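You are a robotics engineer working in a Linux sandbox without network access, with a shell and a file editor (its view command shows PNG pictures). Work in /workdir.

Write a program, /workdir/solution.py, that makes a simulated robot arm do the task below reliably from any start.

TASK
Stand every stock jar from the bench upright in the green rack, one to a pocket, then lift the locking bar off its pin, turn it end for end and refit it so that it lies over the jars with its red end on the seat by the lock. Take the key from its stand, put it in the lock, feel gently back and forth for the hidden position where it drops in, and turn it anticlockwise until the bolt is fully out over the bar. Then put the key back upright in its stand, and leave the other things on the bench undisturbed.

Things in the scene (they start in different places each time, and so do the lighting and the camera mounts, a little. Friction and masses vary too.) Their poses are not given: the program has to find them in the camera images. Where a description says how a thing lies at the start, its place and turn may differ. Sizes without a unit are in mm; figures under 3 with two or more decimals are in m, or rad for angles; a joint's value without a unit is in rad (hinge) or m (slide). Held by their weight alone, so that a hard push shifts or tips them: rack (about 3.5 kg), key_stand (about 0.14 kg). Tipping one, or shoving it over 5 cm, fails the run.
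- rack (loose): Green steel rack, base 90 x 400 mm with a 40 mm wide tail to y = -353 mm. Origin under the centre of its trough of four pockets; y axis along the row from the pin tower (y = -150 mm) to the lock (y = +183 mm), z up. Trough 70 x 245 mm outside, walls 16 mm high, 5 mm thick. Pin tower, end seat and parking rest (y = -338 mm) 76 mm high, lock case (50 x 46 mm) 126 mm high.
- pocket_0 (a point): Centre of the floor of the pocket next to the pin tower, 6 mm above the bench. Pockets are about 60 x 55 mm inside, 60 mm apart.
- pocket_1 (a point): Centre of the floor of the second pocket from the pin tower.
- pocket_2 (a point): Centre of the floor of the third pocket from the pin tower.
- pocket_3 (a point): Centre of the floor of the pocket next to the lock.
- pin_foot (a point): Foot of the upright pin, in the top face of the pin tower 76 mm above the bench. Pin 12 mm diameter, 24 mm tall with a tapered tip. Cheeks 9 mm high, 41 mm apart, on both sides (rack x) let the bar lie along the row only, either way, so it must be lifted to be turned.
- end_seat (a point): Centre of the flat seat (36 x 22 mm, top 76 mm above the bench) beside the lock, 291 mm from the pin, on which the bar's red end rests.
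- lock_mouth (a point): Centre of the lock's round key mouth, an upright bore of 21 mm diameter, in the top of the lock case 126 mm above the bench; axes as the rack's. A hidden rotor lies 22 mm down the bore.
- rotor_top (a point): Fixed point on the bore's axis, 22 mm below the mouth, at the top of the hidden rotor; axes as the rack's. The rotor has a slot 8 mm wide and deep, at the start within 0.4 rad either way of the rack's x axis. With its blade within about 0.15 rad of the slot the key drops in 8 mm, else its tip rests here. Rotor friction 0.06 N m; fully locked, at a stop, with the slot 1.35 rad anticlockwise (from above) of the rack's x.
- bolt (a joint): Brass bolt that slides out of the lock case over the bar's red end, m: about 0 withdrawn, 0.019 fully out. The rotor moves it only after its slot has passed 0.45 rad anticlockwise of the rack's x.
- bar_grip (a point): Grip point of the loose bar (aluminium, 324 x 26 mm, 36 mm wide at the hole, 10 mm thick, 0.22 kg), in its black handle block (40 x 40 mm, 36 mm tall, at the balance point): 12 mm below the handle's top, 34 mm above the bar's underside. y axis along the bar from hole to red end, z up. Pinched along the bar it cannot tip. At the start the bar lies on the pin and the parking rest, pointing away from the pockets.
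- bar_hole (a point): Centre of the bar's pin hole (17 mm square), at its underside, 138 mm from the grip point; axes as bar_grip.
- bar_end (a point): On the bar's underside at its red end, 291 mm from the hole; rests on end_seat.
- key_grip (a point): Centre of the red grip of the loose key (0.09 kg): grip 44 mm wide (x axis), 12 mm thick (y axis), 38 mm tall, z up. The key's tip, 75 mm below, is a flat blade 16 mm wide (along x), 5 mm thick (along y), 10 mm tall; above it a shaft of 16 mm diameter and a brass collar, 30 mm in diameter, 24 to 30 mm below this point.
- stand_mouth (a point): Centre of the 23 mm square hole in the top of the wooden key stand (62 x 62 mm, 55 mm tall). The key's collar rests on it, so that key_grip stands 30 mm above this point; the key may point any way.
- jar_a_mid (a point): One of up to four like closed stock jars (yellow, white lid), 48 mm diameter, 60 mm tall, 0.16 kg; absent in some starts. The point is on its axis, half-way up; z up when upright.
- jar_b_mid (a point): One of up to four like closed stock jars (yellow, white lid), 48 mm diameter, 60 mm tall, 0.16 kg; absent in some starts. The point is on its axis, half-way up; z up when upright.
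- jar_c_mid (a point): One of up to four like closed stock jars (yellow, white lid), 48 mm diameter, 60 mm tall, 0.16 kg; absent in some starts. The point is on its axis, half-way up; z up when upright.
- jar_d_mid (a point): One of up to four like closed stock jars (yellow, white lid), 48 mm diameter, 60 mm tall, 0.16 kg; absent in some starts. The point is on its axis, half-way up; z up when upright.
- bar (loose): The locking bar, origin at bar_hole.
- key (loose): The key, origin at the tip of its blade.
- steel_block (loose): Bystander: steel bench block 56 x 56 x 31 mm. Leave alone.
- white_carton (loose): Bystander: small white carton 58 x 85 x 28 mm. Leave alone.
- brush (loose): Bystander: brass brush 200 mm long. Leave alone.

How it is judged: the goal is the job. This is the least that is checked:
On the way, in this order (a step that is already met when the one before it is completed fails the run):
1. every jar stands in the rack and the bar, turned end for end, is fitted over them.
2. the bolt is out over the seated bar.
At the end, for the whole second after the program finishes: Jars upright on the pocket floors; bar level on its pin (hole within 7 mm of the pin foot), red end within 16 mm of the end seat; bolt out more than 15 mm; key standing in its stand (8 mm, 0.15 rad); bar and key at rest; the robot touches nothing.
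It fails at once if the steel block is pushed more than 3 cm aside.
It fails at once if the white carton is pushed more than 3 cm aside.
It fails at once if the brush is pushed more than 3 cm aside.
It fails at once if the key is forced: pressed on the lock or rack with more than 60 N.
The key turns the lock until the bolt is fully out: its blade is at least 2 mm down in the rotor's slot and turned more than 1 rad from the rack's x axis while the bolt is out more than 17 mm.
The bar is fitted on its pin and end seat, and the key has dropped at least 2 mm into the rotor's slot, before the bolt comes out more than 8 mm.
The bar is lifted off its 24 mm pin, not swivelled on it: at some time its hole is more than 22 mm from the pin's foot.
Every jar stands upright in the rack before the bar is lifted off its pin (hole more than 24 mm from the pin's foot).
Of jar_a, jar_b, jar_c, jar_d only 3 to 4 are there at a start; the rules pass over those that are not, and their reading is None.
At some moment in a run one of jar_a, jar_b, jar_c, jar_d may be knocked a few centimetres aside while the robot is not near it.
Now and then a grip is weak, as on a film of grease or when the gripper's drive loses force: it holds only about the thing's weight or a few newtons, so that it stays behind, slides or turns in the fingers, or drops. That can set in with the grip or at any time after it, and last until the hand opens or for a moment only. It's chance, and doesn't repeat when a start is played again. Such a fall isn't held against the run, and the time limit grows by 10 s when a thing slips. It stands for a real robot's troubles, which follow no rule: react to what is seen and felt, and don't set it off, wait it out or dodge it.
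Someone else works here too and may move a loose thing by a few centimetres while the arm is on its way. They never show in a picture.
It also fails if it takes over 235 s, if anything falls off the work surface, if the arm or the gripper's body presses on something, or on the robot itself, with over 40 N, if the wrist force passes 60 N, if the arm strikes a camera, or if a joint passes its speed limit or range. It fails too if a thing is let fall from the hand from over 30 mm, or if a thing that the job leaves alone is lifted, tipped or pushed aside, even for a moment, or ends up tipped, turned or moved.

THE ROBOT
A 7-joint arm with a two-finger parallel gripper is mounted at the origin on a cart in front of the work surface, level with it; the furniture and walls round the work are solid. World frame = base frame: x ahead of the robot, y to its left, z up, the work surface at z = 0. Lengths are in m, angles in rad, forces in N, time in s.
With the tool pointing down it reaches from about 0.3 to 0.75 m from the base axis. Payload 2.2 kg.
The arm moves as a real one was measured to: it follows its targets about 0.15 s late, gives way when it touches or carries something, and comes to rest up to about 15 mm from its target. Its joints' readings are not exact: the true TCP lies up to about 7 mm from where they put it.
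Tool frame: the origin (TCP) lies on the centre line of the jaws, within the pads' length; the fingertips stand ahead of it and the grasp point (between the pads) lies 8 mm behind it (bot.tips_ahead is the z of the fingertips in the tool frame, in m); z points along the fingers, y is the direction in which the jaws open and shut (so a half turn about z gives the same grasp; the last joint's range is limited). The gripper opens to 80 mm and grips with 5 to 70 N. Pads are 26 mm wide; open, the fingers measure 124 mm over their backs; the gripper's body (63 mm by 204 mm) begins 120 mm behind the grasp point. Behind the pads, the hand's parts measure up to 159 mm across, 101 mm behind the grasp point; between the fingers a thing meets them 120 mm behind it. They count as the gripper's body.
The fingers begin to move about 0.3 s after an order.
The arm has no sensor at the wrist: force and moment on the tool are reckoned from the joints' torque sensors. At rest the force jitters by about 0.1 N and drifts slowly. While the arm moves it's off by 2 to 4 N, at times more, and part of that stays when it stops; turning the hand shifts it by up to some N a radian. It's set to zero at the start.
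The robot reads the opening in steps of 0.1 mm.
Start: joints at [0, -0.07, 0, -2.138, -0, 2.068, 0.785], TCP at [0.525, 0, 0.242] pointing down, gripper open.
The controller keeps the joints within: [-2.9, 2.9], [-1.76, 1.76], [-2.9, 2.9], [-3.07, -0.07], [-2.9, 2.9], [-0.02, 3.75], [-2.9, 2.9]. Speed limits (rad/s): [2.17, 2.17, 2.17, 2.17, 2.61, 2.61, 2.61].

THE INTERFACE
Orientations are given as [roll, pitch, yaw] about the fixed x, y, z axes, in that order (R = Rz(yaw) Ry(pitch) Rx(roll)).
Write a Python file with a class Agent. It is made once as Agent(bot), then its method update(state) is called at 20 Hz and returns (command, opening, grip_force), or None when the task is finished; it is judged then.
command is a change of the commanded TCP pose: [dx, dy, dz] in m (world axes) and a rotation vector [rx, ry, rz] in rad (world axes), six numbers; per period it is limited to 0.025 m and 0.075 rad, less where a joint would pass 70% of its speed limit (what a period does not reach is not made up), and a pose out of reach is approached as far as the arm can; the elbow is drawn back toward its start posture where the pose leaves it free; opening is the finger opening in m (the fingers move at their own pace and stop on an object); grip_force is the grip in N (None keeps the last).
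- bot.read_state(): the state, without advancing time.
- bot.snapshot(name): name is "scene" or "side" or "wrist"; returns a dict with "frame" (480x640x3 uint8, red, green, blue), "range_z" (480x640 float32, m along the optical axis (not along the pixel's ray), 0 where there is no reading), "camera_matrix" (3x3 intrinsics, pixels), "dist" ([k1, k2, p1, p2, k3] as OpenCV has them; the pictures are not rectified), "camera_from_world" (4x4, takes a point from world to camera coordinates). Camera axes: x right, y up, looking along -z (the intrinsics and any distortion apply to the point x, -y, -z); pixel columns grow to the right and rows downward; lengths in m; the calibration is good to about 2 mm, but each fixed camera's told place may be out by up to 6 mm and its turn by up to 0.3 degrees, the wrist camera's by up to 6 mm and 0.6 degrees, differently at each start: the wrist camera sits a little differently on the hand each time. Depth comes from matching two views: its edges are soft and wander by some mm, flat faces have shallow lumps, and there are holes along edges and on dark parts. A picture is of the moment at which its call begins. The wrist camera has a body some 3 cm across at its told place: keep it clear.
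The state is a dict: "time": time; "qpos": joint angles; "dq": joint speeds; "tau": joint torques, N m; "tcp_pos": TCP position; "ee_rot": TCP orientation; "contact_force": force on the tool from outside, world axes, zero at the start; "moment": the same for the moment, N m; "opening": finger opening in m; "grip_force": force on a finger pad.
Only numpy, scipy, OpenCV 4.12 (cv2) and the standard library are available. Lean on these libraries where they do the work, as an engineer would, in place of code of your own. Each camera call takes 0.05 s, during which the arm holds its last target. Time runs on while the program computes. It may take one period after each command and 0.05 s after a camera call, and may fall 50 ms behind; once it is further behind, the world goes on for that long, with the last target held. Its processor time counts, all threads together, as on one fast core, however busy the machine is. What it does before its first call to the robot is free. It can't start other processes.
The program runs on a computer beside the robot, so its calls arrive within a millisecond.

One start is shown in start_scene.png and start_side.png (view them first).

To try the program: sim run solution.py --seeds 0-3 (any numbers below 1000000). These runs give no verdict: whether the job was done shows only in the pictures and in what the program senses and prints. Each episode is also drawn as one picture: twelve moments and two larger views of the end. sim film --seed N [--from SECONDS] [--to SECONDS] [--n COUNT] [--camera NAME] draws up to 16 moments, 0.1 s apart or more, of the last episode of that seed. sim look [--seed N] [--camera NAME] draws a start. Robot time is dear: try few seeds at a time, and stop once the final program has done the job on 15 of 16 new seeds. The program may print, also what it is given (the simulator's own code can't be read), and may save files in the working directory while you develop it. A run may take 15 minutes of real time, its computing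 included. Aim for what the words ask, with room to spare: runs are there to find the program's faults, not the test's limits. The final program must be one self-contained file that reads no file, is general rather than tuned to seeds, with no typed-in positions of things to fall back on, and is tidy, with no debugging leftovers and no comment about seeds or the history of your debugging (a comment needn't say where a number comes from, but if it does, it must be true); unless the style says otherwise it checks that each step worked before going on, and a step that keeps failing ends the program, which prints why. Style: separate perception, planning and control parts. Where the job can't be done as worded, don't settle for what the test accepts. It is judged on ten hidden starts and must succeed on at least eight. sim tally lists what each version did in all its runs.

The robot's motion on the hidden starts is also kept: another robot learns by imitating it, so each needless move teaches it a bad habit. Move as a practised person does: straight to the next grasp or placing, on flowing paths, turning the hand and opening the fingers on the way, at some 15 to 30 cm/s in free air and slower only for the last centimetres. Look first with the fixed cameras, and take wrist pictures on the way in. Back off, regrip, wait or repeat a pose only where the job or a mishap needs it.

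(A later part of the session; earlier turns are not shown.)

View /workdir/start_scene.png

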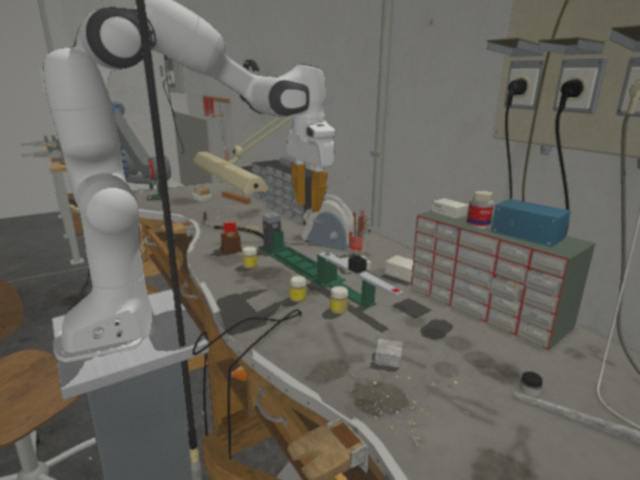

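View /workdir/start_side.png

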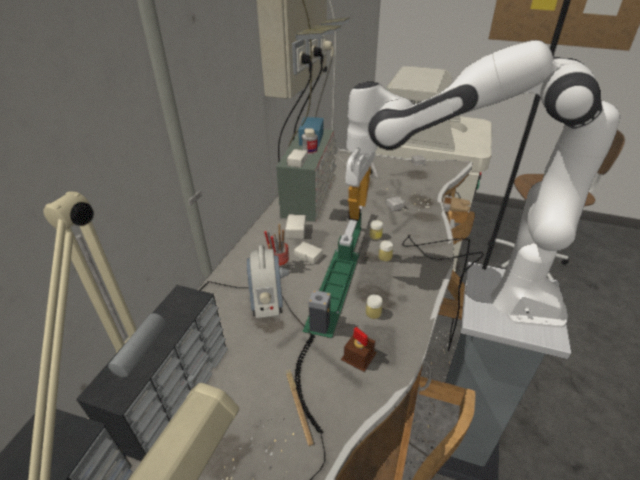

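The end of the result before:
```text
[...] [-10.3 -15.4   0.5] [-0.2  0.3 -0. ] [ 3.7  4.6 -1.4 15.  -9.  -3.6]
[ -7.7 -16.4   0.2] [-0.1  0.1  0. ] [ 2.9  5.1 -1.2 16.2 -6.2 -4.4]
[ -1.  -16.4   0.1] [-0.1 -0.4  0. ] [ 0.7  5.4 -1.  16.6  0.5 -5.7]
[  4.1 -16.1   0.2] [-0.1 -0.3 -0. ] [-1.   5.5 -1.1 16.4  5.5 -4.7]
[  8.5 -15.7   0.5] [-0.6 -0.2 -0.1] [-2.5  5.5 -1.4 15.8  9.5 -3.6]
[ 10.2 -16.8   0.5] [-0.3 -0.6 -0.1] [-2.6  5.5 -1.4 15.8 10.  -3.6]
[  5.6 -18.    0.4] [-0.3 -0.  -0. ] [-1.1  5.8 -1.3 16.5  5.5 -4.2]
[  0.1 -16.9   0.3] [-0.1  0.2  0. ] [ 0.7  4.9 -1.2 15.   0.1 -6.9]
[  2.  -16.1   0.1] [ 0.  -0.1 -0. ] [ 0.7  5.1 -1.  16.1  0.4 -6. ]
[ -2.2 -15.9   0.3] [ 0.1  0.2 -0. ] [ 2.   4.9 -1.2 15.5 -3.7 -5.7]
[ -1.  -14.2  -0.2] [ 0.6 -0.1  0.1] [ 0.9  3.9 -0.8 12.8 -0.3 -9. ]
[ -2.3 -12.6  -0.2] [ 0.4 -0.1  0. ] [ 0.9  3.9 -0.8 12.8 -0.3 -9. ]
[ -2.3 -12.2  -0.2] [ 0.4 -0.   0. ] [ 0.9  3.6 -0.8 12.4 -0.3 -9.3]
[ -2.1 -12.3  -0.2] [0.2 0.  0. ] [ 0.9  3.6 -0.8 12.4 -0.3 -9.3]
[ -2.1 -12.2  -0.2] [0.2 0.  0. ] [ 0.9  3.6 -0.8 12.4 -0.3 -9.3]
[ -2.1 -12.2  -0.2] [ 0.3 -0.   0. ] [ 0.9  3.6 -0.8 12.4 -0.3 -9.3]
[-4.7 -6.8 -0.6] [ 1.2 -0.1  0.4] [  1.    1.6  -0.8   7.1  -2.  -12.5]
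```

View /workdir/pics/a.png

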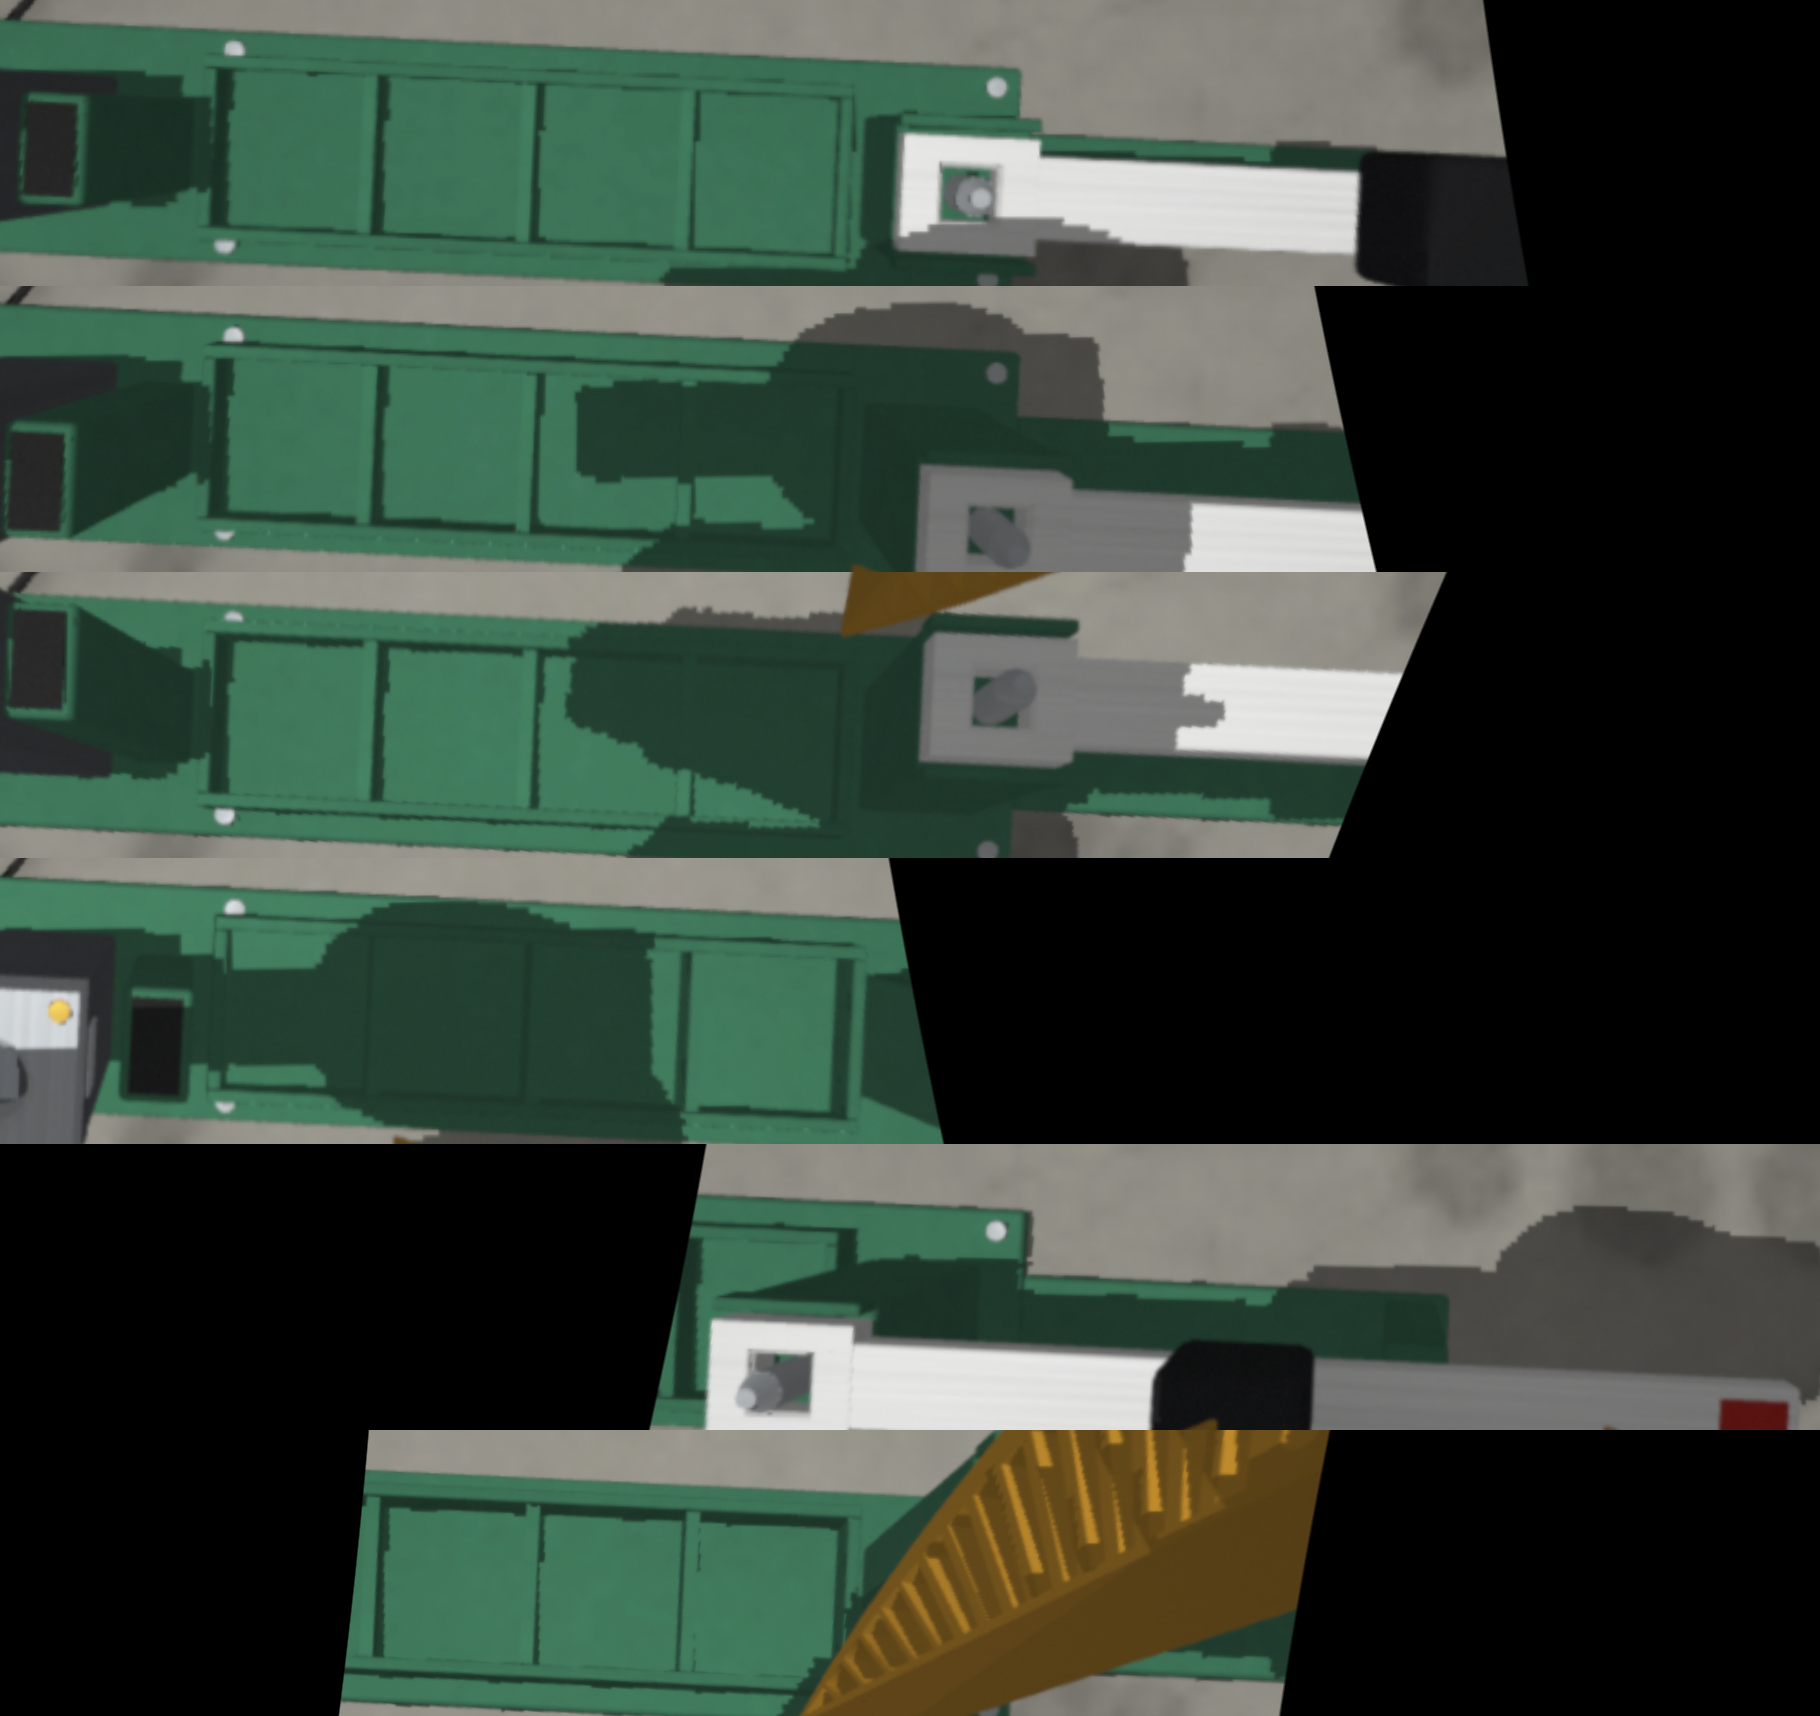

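```bash
cd /workdir; cat > dev/s10.py <<'E'
from util import *
shots=pickle.load(open('data/shots_cal.pkl','rb'))
def proj(s,P):
    T=s['camera_from_world'];c=P@T[:3,:3].T+T[:3,3]; x=np.stack([c[...,0],-c[...,1]],-1)/-c[...,2:]; r=(x*x).sum(-1,keepdims=True); K=s['camera_matrix']
    return (x*(1+s['dist'][0]*r)*K[0,0]+K[:2,2]).astype(np.float32)
yaw=-np.arctan2(87-49,997-234); o=np.array([.65-163/2600,.28-528/2600,0])
R=np.array([[np.cos(yaw),-np.sin(yaw),0],[np.sin(yaw),np.cos(yaw),0],[0,0,1]])
Ps=[]
for s in shots[:15]:
    P,ok=cloud(s); p=(P[ok&(s['range_z']>.2)]-o)@R; Ps.append(p[(abs(p[:,0])<.07)&(p[:,2]<.14)])
p=np.vstack(Ps)
def prof(p,ax,a,b):
    i=((p[:,ax]-a)/.0005).astype(int); n=int((b-a)/.0005); m=(i>=0)&(i<n); return a*1000+.25+np.arange(n)*.5,np.bincount(i[m],p[m,2],n)/np.maximum(np.bincount(i[m],minlength=n),1)*1000
a=prof(p[(abs(p[:,0])<.02)&(p[:,2]<.025)],1,-.13,.13); b=prof(p[(abs(p[:,1])<.11)&(p[:,2]<.025)],0,-.06,.06)
for c in (-120,-60,0,60,120):
    m=abs(a[0]-c)<7; w=np.maximum(a[1][m]-9,0); print((a[0][m]*w).sum()/w.sum())
for c in (-32.5,32.5):
    m=abs(b[0]-c)<7; w=np.maximum(b[1][m]-9,0); print((b[0][m]*w).sum()/w.sum())
plot([('y',*a),('x',*b),('all',*prof(p[(abs(p[:,0])<.005)],1,-.48,.24))],'pics/b.png')
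ims=[]
for i,z,y0 in ((5,.006,.23),(6,.006,.23),(8,.006,.23),(2,.006,-.12),(9,.126,.23),(6,.076,.23),(2,.086,-.12),(4,.122,-.12)):
    Y,X=np.meshgrid(y0-np.arange(1800)/5000,.05-np.arange(500)/5000); u=proj(shots[i],np.dstack([X,Y,X*0+z])@R.T+o)
    im=cv2.remap(shots[i]['frame'][...,::-1],u[...,0],u[...,1],1)
    for k in range(36): 
        im[::4,k*50]=(0,255,255); cv2.putText(im,'%d'%round(y0*1000-k*10),(k*50,12),0,.4,(255,255,0))
    for k in range(10): im[k*50,::4]=(0,255,255); cv2.putText(im,'%d'%(50-k*10),(0,k*50),0,.4,(255,255,0))
    ims.append(im)
cv2.imwrite('pics/a.png',np.vstack(ims[:4]));cv2.imwrite('pics/c.png',np.vstack(ims[4:]))
E
python3 dev/s10.py
```

View /workdir/pics/a.png

View /workdir/pics/c.png

View /workdir/pics/b.png

```text
-120.87989228126992
-60.475249926773174
-0.3426421917376094
59.906650954497444
120.09881589809343
-31.546520450095944
33.49898227065576
```

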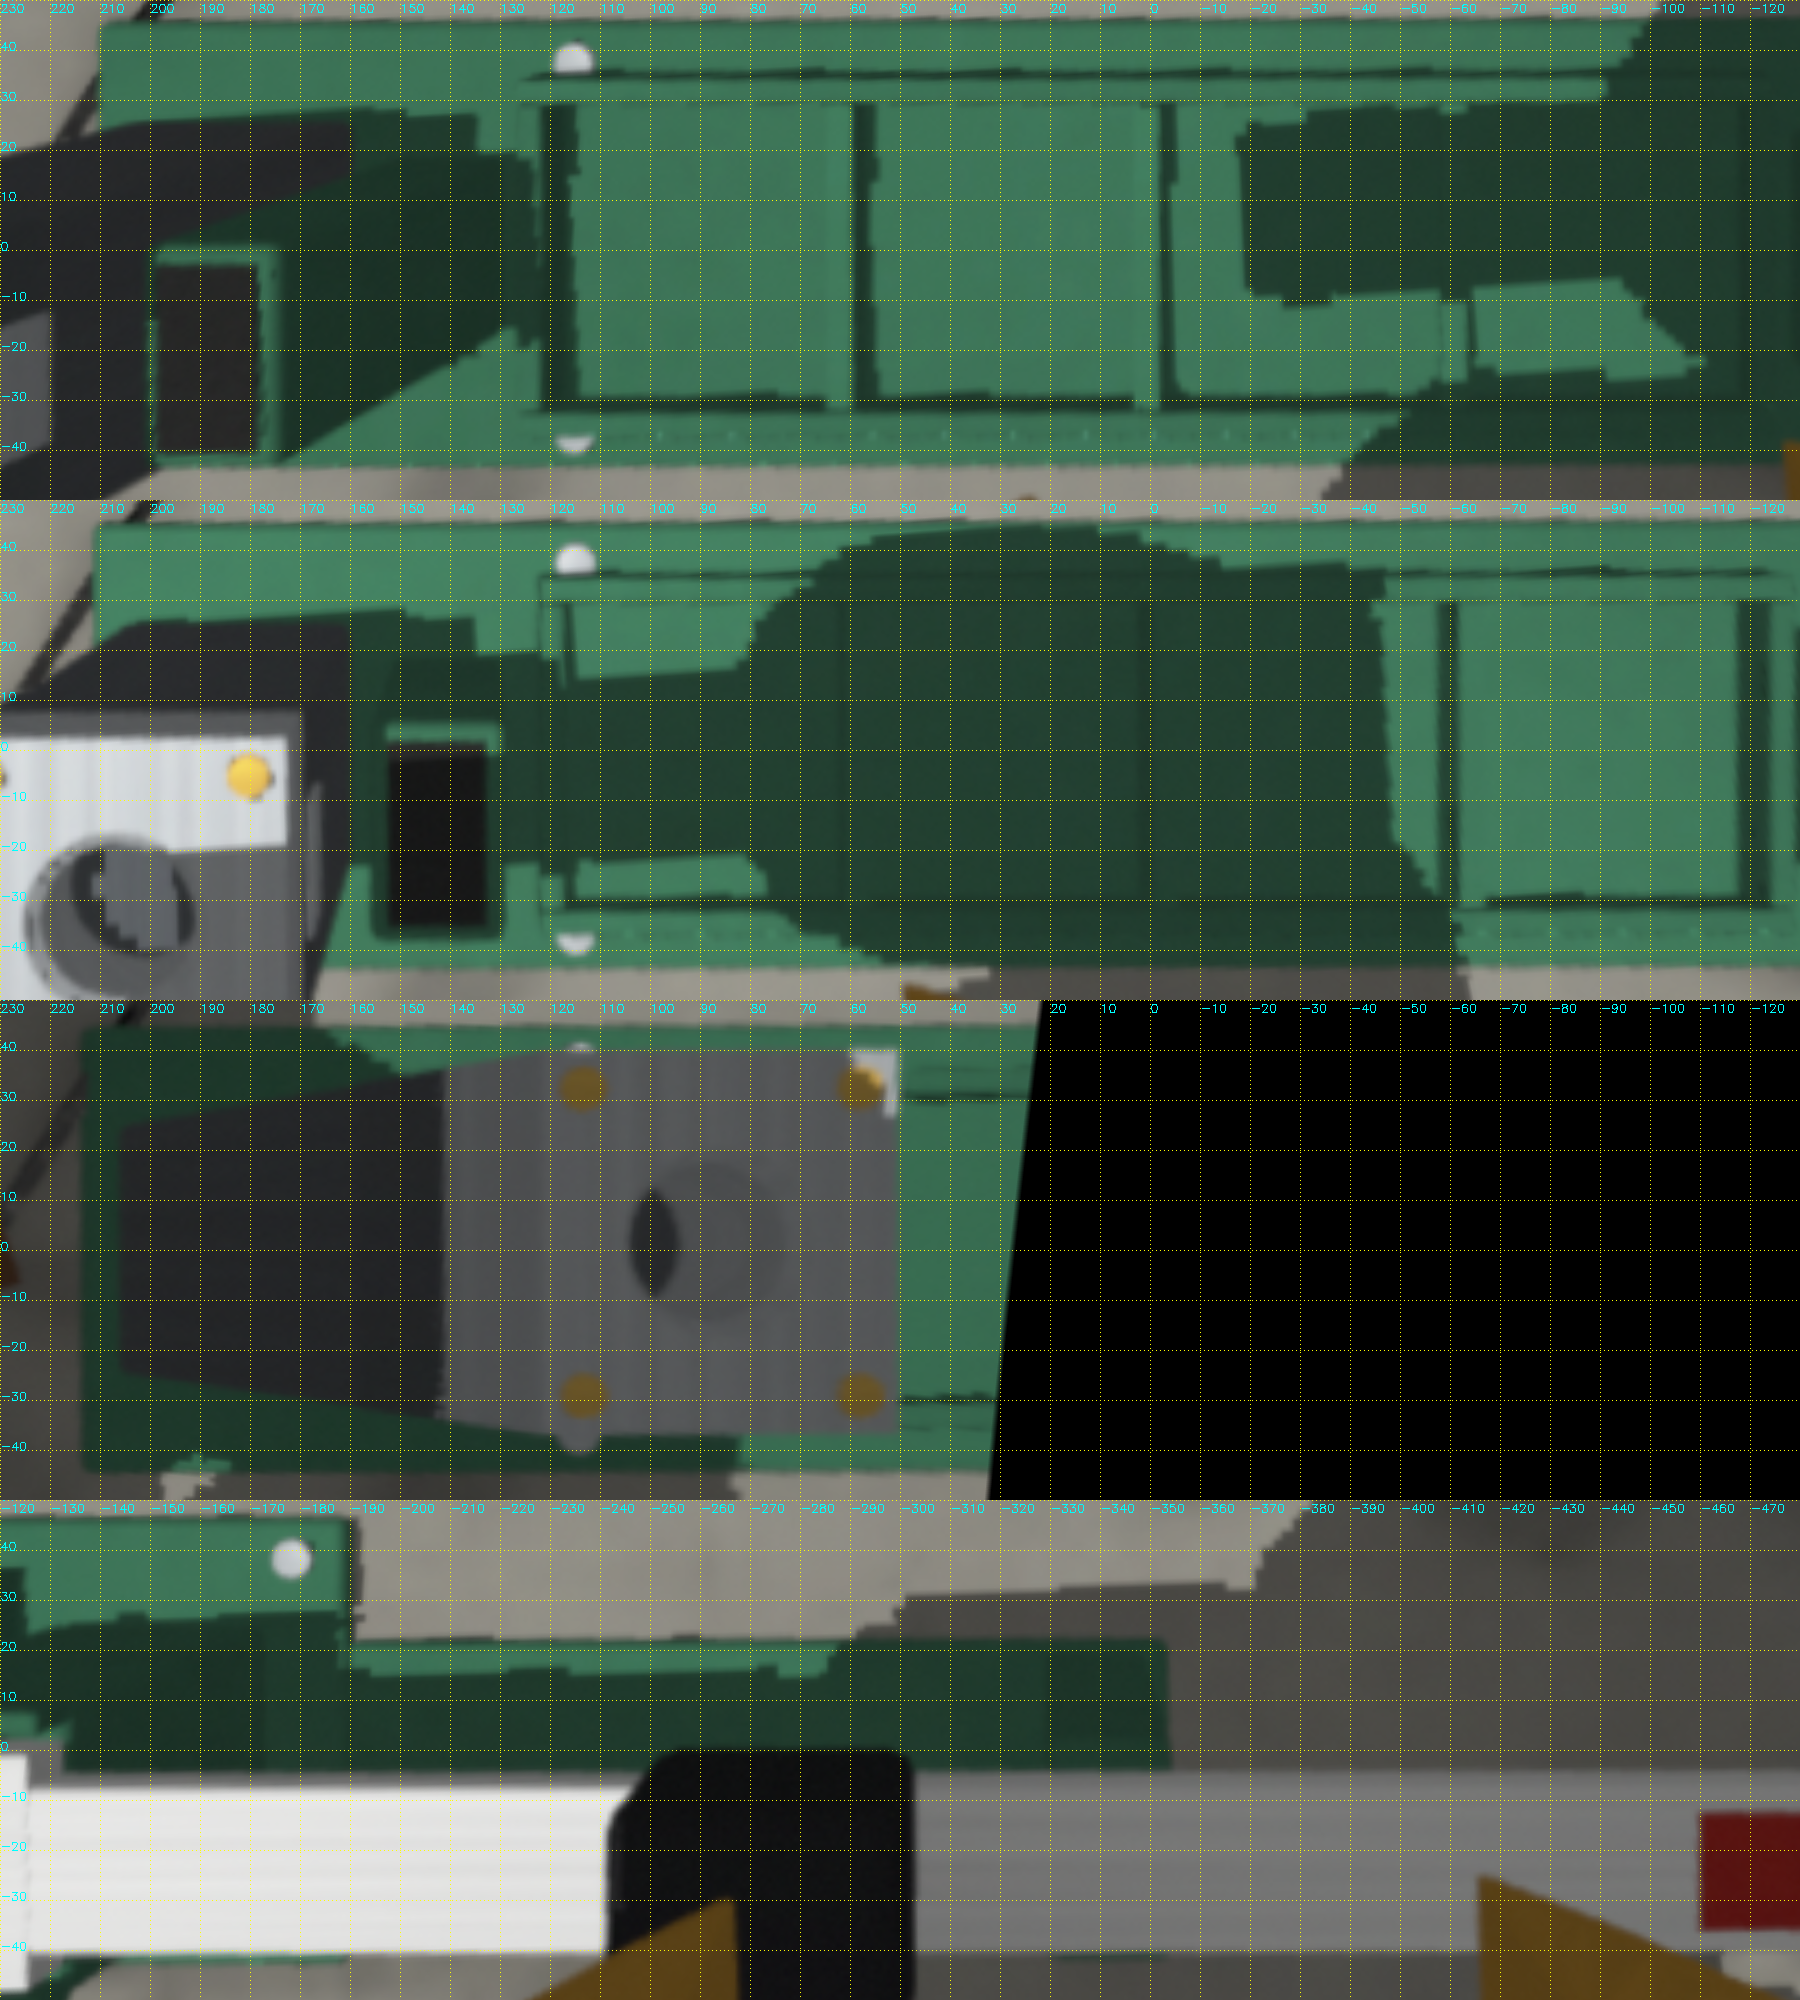

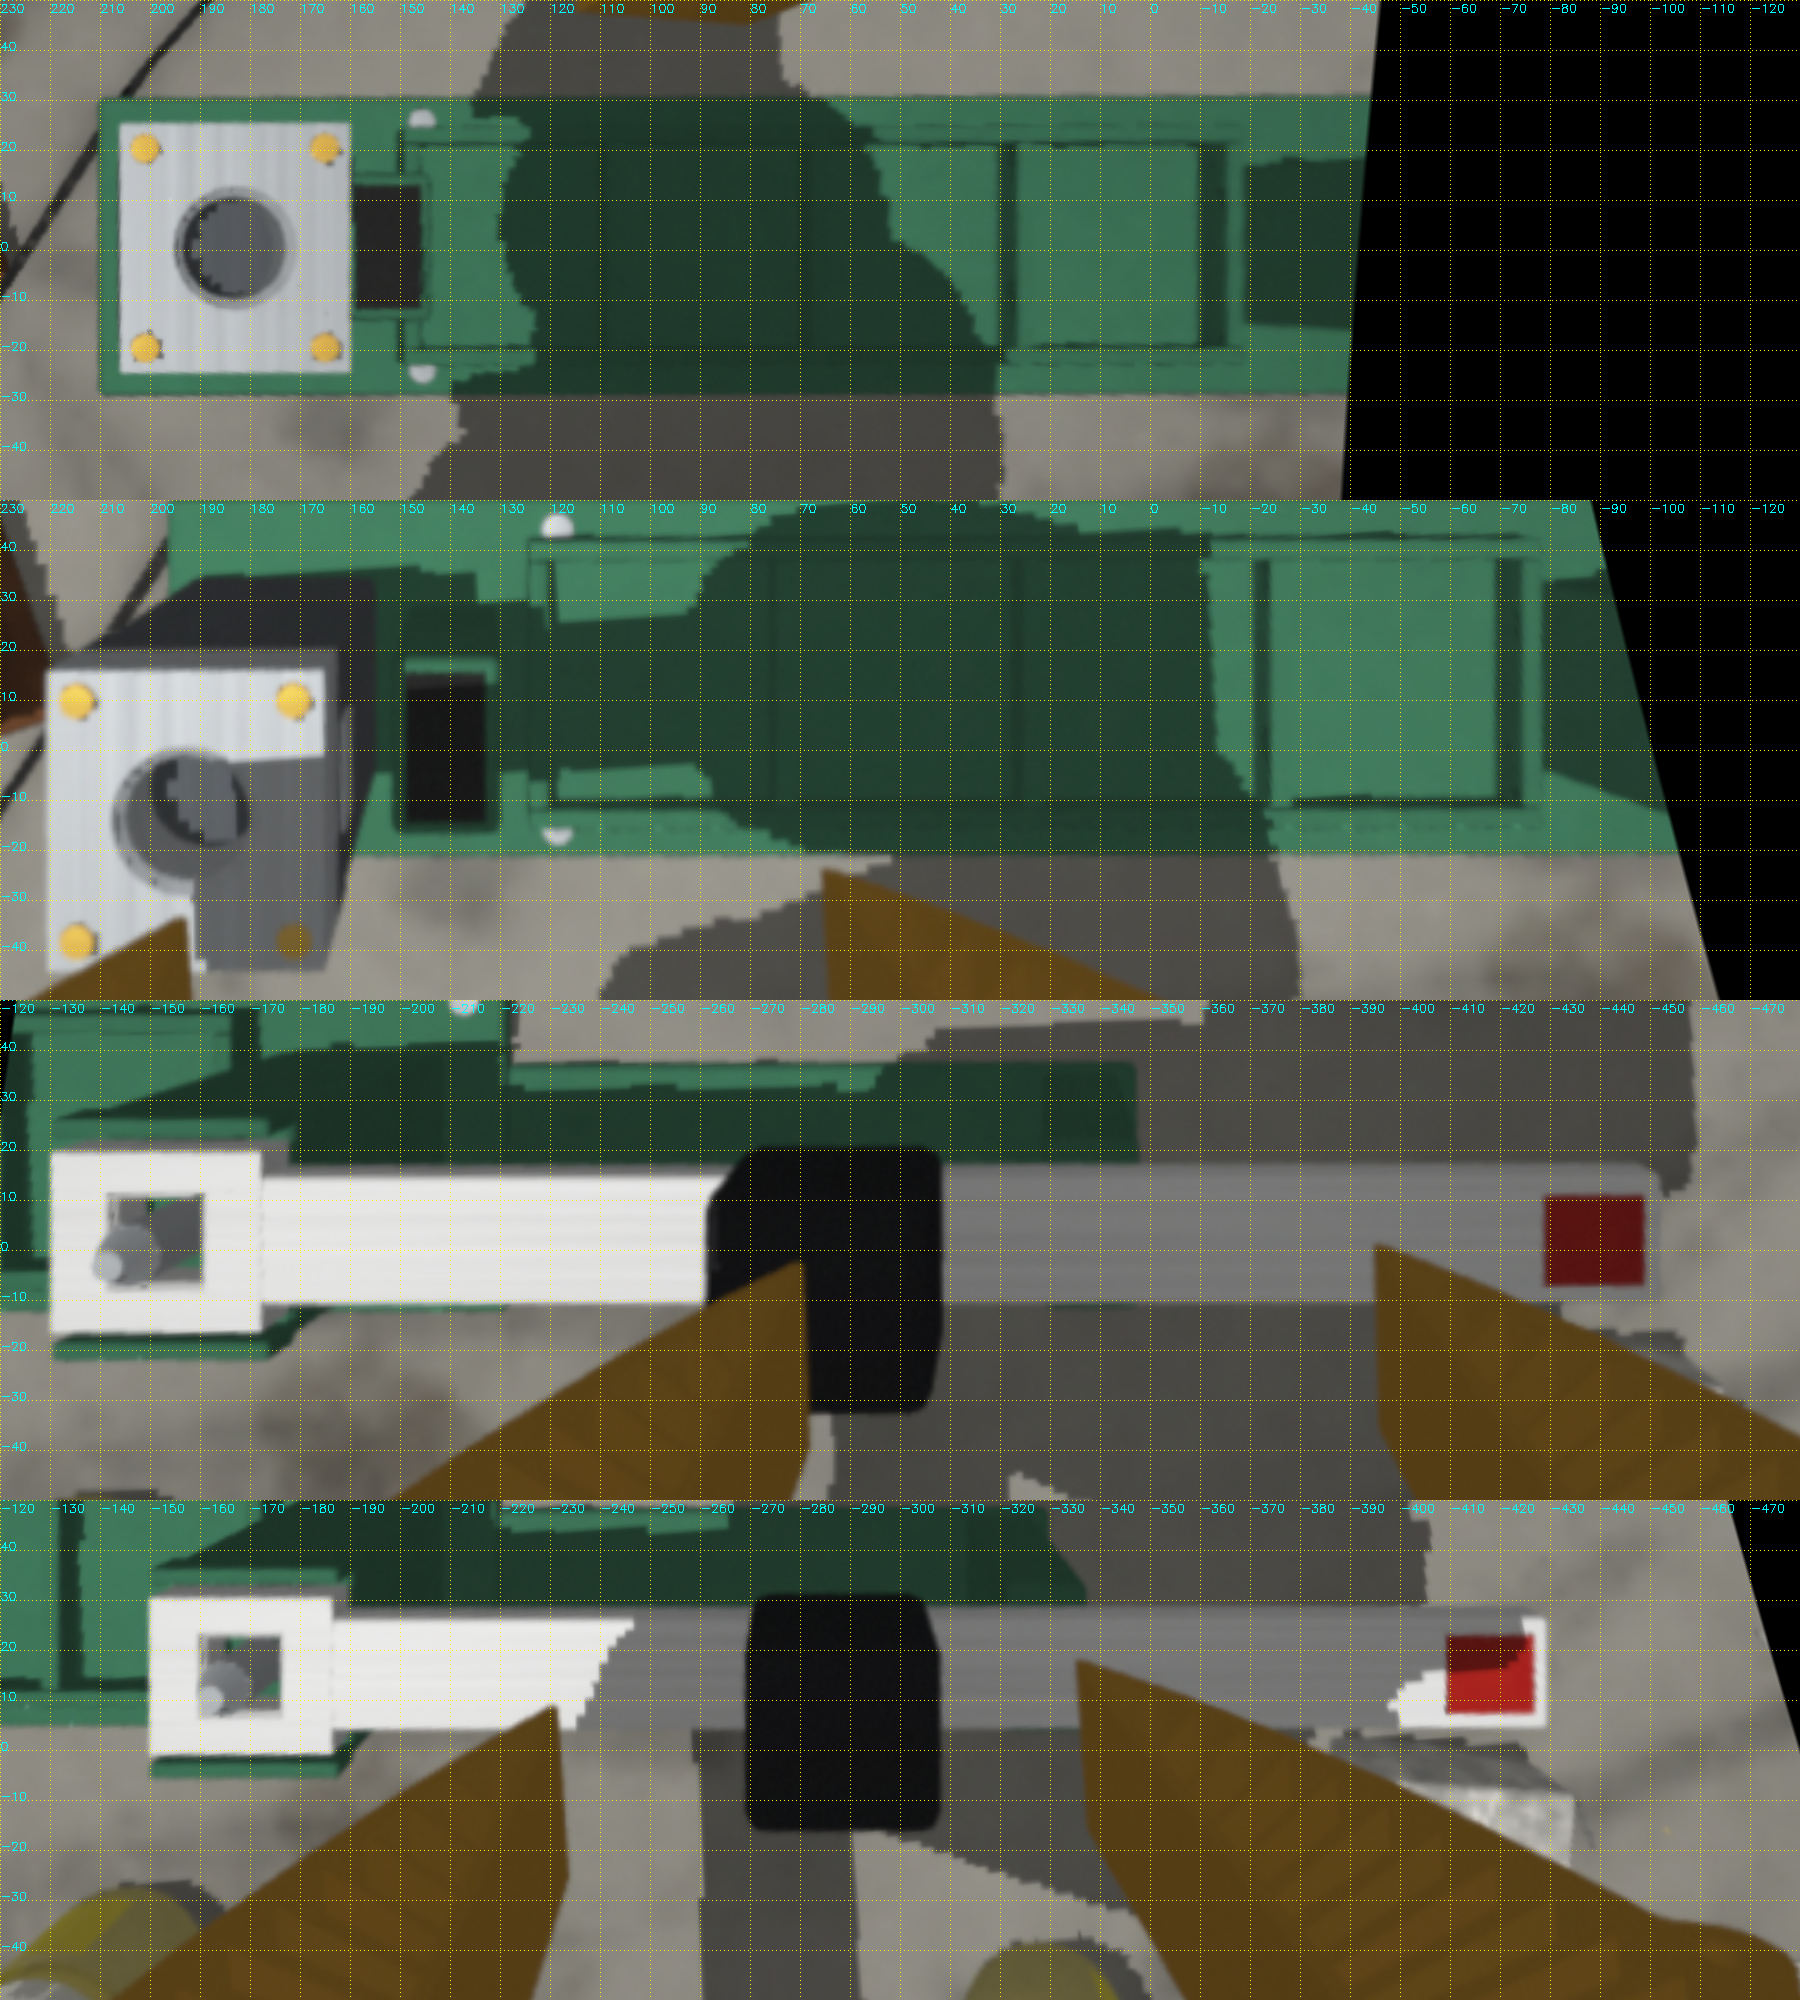

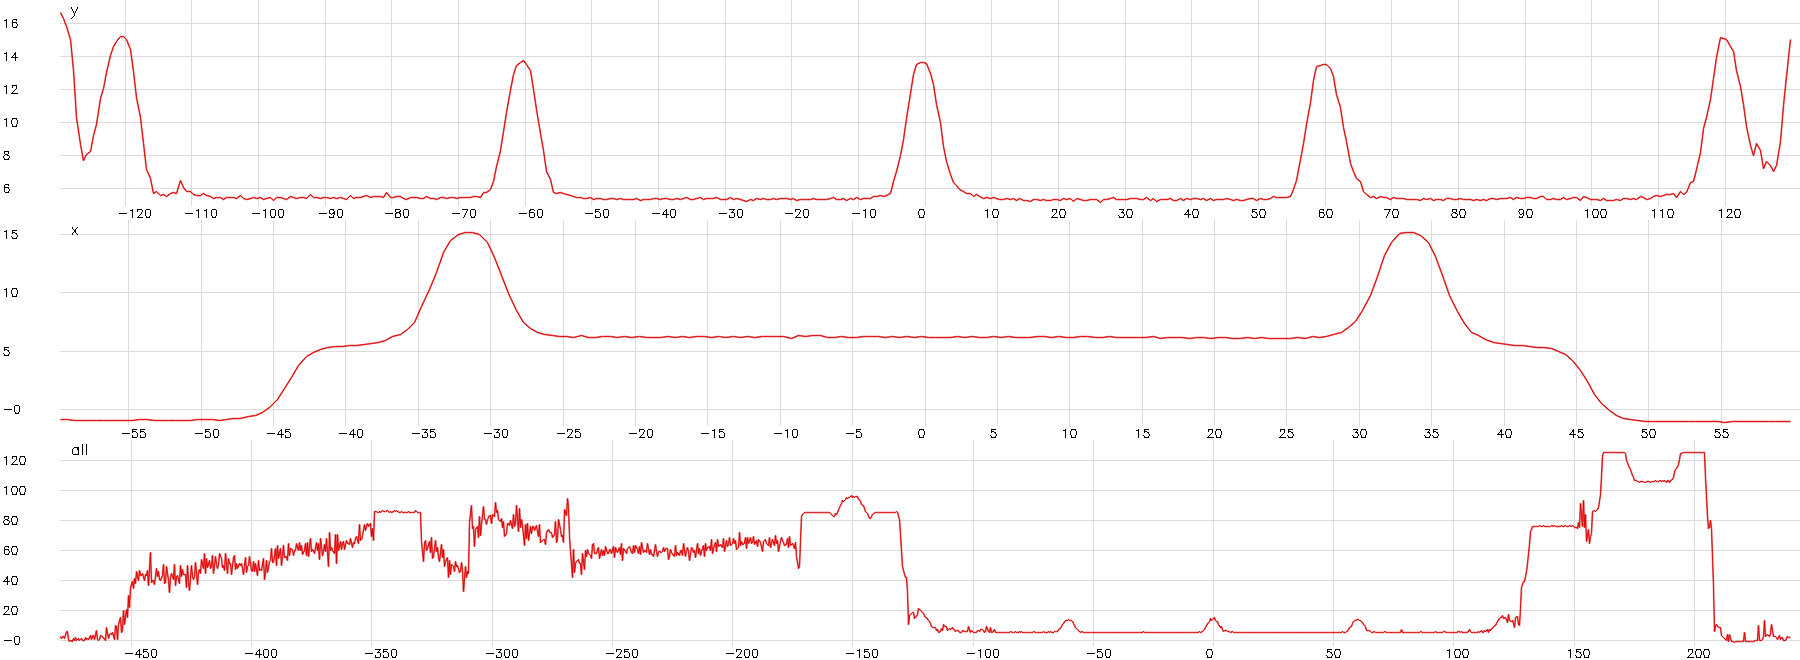

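```bash
cd /workdir; cat > dev/armsim.py <<'E'
import numpy as np
from kin import *
MASS=[4.97,.65,3.23,3.59,1.23,1.67,1.8]
COM=np.array([[0,0,-.05],[0,-.03,0],[.027,.039,-.066],[-.053,.104,.027],[-.012,.041,-.038],[.06,-.014,-.01],[0,0,.12]])
INE=[.01,.02,.03,.025,.02,.004,.012]
def mass(q):
    T=np.eye(4);Z=[];O=[];M=np.zeros((7,7))
    for i,((a,d,al),t) in enumerate(zip(DH,q)):
        ca,sa,c,s=np.cos(al),np.sin(al),np.cos(t),np.sin(t)
        T=T@np.array([[c,-s,0,a],[s*ca,c*ca,-sa,-d*sa],[s*sa,c*sa,ca,d*ca],[0,0,0,1]]);Z.append(T[:3,2]);O.append(T[:3,3])
        z=np.array(Z);v=np.cross(z,T[:3,:3]@COM[i]+T[:3,3]-np.array(O)); M[:i+1,:i+1]+=MASS[i]*v@v.T+INE[i]*z@z.T
    return M
Q0=np.array([0,-.07,0,-2.138,0,2.068,.785])
class Sim:
    def __init__(s,f=(.9,.95,.8,1.1,.8,1.15,.47),visc=(1,1,1,1,.5,.5,.3),arm=.2,delay=3,gain=.033):
        s.q=Q0.copy();s.dq=np.zeros(7);s.qt=Q0.copy();s.p,s.R,_=fk(Q0);s.f=np.array(f);s.visc=np.array(visc);s.arm=arm;s.buf=[Q0.copy()]*delay;s.t=0;s.gain=gain;s.fr=np.zeros(7);s.F=np.zeros(6)
    def step(s,c):
        c=np.array(c,float); old=s.qt.copy()
        if c.any() or s.t>=0:
            c[3:]*=min(1,.075/(np.linalg.norm(c[3:])+1e-12));c[:3]*=min(1,.025/(np.linalg.norm(c[:3])+1e-12))
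            s.p=s.p+c[:3];s.R=Ro.from_rotvec(c[3:]).as_matrix()@s.R
            for k in range(2):
                p,R,J=fk(s.qt);Jp=np.linalg.pinv(J);w=np.zeros(7);w[2]=-s.qt[2]*s.gain*(k==0)
                s.qt=s.qt+Jp@np.r_[s.p-p,Ro.from_matrix(s.R@R.T).as_rotvec()]+w-Jp@(J@w)
        J=fk(s.q,.107)[2];K=np.diag([40,30,50,25,35,25,10.])+J.T@np.diag([400]*3+[15]*3)@J;D=np.diag(np.array([4,6,5,5,3,2,1])+s.visc)+J.T@np.diag([37]*3+[2]*3)@J
        M=mass(s.q)+np.eye(7)*s.arm;h=.01;A=np.linalg.inv(M+h*D);ext=fk(s.q)[2].T@s.F+np.array([0,.8,0,-.6,0,.2,0])
        for k in range(5):
            s.buf.append(old+(s.qt-old)*(k+1)/5);qt=s.buf.pop(0)
            v=A@(M@s.dq+h*(K@(qt-s.q)+ext+s.fr))
            for it in range(6):
                for j in range(7):
                    n=min(max(s.fr[j]-v[j]/(h*A[j,j]),-s.f[j]),s.f[j]);v=v+A[:,j]*h*(n-s.fr[j]);s.fr[j]=n
            s.dq=v;s.q=s.q+h*v
        s.t+=.05
    def state(s):
        p,R,J=fk(s.q); return dict(time=s.t,qpos=s.q.copy(),dq=s.dq+np.random.randn(7)*.001,tcp_pos=p,ee_rot=Ro.from_matrix(R).as_euler('xyz'),contact_force=np.zeros(3),moment=np.zeros(3),opening=.08,grip_force=0)
if __name__=='__main__':
    from util import *
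    log,shots=pickle.load(open('data/explore.pkl','rb')); log=[l for l in log if l['time']<62]
    g=lambda k:np.array([l[k] for l in log]); t=g('time'); cmd=np.diff(np.vstack([[.525,0,.242,0,0,0],np.c_[g('cmd'),0*t,0*t,g('cyaw')]]),axis=0)
    def run(**k):
        s=Sim(**k);P=[];Q=[]
        for i in range(len(t)):
            st=s.state();P.append(np.r_[st['tcp_pos'],st['ee_rot']]);Q.append(s.q)
            while s.t<t[i]-.01: s.step(np.zeros(6))
            s.step(cmd[i])
        e=np.array(P)-np.c_[g('tcp_pos'),g('ee_rot')];e=(e+np.pi)%(2*np.pi)-np.pi; print(k,(np.sqrt((e**2).mean(0))*1000).round(2));return e,np.array(Q)
    for d in (0,1,2):
        for a in (.1,.5): run(delay=d,arm=a)
    for v in (0,2): run(delay=1,visc=np.array((1,1,1,1,.5,.5,.3))*v)
    for f in ((.5,.95,.5,1.1,.8,1.15,.47),(1.3,.95,1.2,1.1,.8,1.15,.47),(.9,.95,.8,1.1,1.2,1.15,.47),(.9,.75,.8,.9,.8,1.,.4)): run(delay=1,f=f)
    e,Q=run(delay=1)
    plot([('pos',t,e[:,:3]*1000),('rot',t,e[:,3:]*1000),('q',t,(Q-g('qpos'))*1000)],'pics/a.png',H=300)
E
OMP_NUM_THREADS=1 python3 dev/armsim.py
```

View /workdir/pics/a.png

```text
{'delay': 0, 'arm': 0.1} [ 2.05  2.03  0.95  2.56  5.05 22.93]
{'delay': 0, 'arm': 0.5} [ 1.84  2.24  0.95  3.94  4.96 29.63]
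{'delay': 1, 'arm': 0.1} [ 2.09  1.62  0.94  2.59  5.1  19.64]
{'delay': 1, 'arm': 0.5} [ 1.89  1.95  0.96  3.95  5.01 27.36]
{'delay': 2, 'arm': 0.1} [ 2.14  1.44  0.96  2.62  5.15 16.39]
{'delay': 2, 'arm': 0.5} [ 1.95  1.88  0.99  3.96  5.07 25.36]
{'delay': 1, 'visc': array([0., 0., 0., 0., 0., 0., 0.])} [ 1.88  1.6   0.98  2.41  5.08 23.78]
{'delay': 1, 'visc': array([2. , 2. , 2. , 2. , 1. , 1. , 0.6])} [ 2.27  1.35  0.93  2.19  5.05 16.  ]
{'delay': 1, 'f': (0.5, 0.95, 0.5, 1.1, 0.8, 1.15, 0.47)} [ 2.07  1.49  0.93  2.06  5.04 19.4 ]
{'delay': 1, 'f': (1.3, 0.95, 1.2, 1.1, 0.8, 1.15, 0.47)} [ 2.01  2.16  0.94  2.67  5.1  20.52]
{'delay': 1, 'f': (0.9, 0.95, 0.8, 1.1, 1.2, 1.15, 0.47)} [ 2.11  2.15  0.94  5.84  5.65 19.35]
{'delay': 1, 'f': (0.9, 0.75, 0.8, 0.9, 0.8, 1.0, 0.4)} [ 1.08  1.48  0.78  2.34  3.56 20.86]
{'delay': 1} [ 2.04  1.43  0.93  2.12  5.03 19.79]
```

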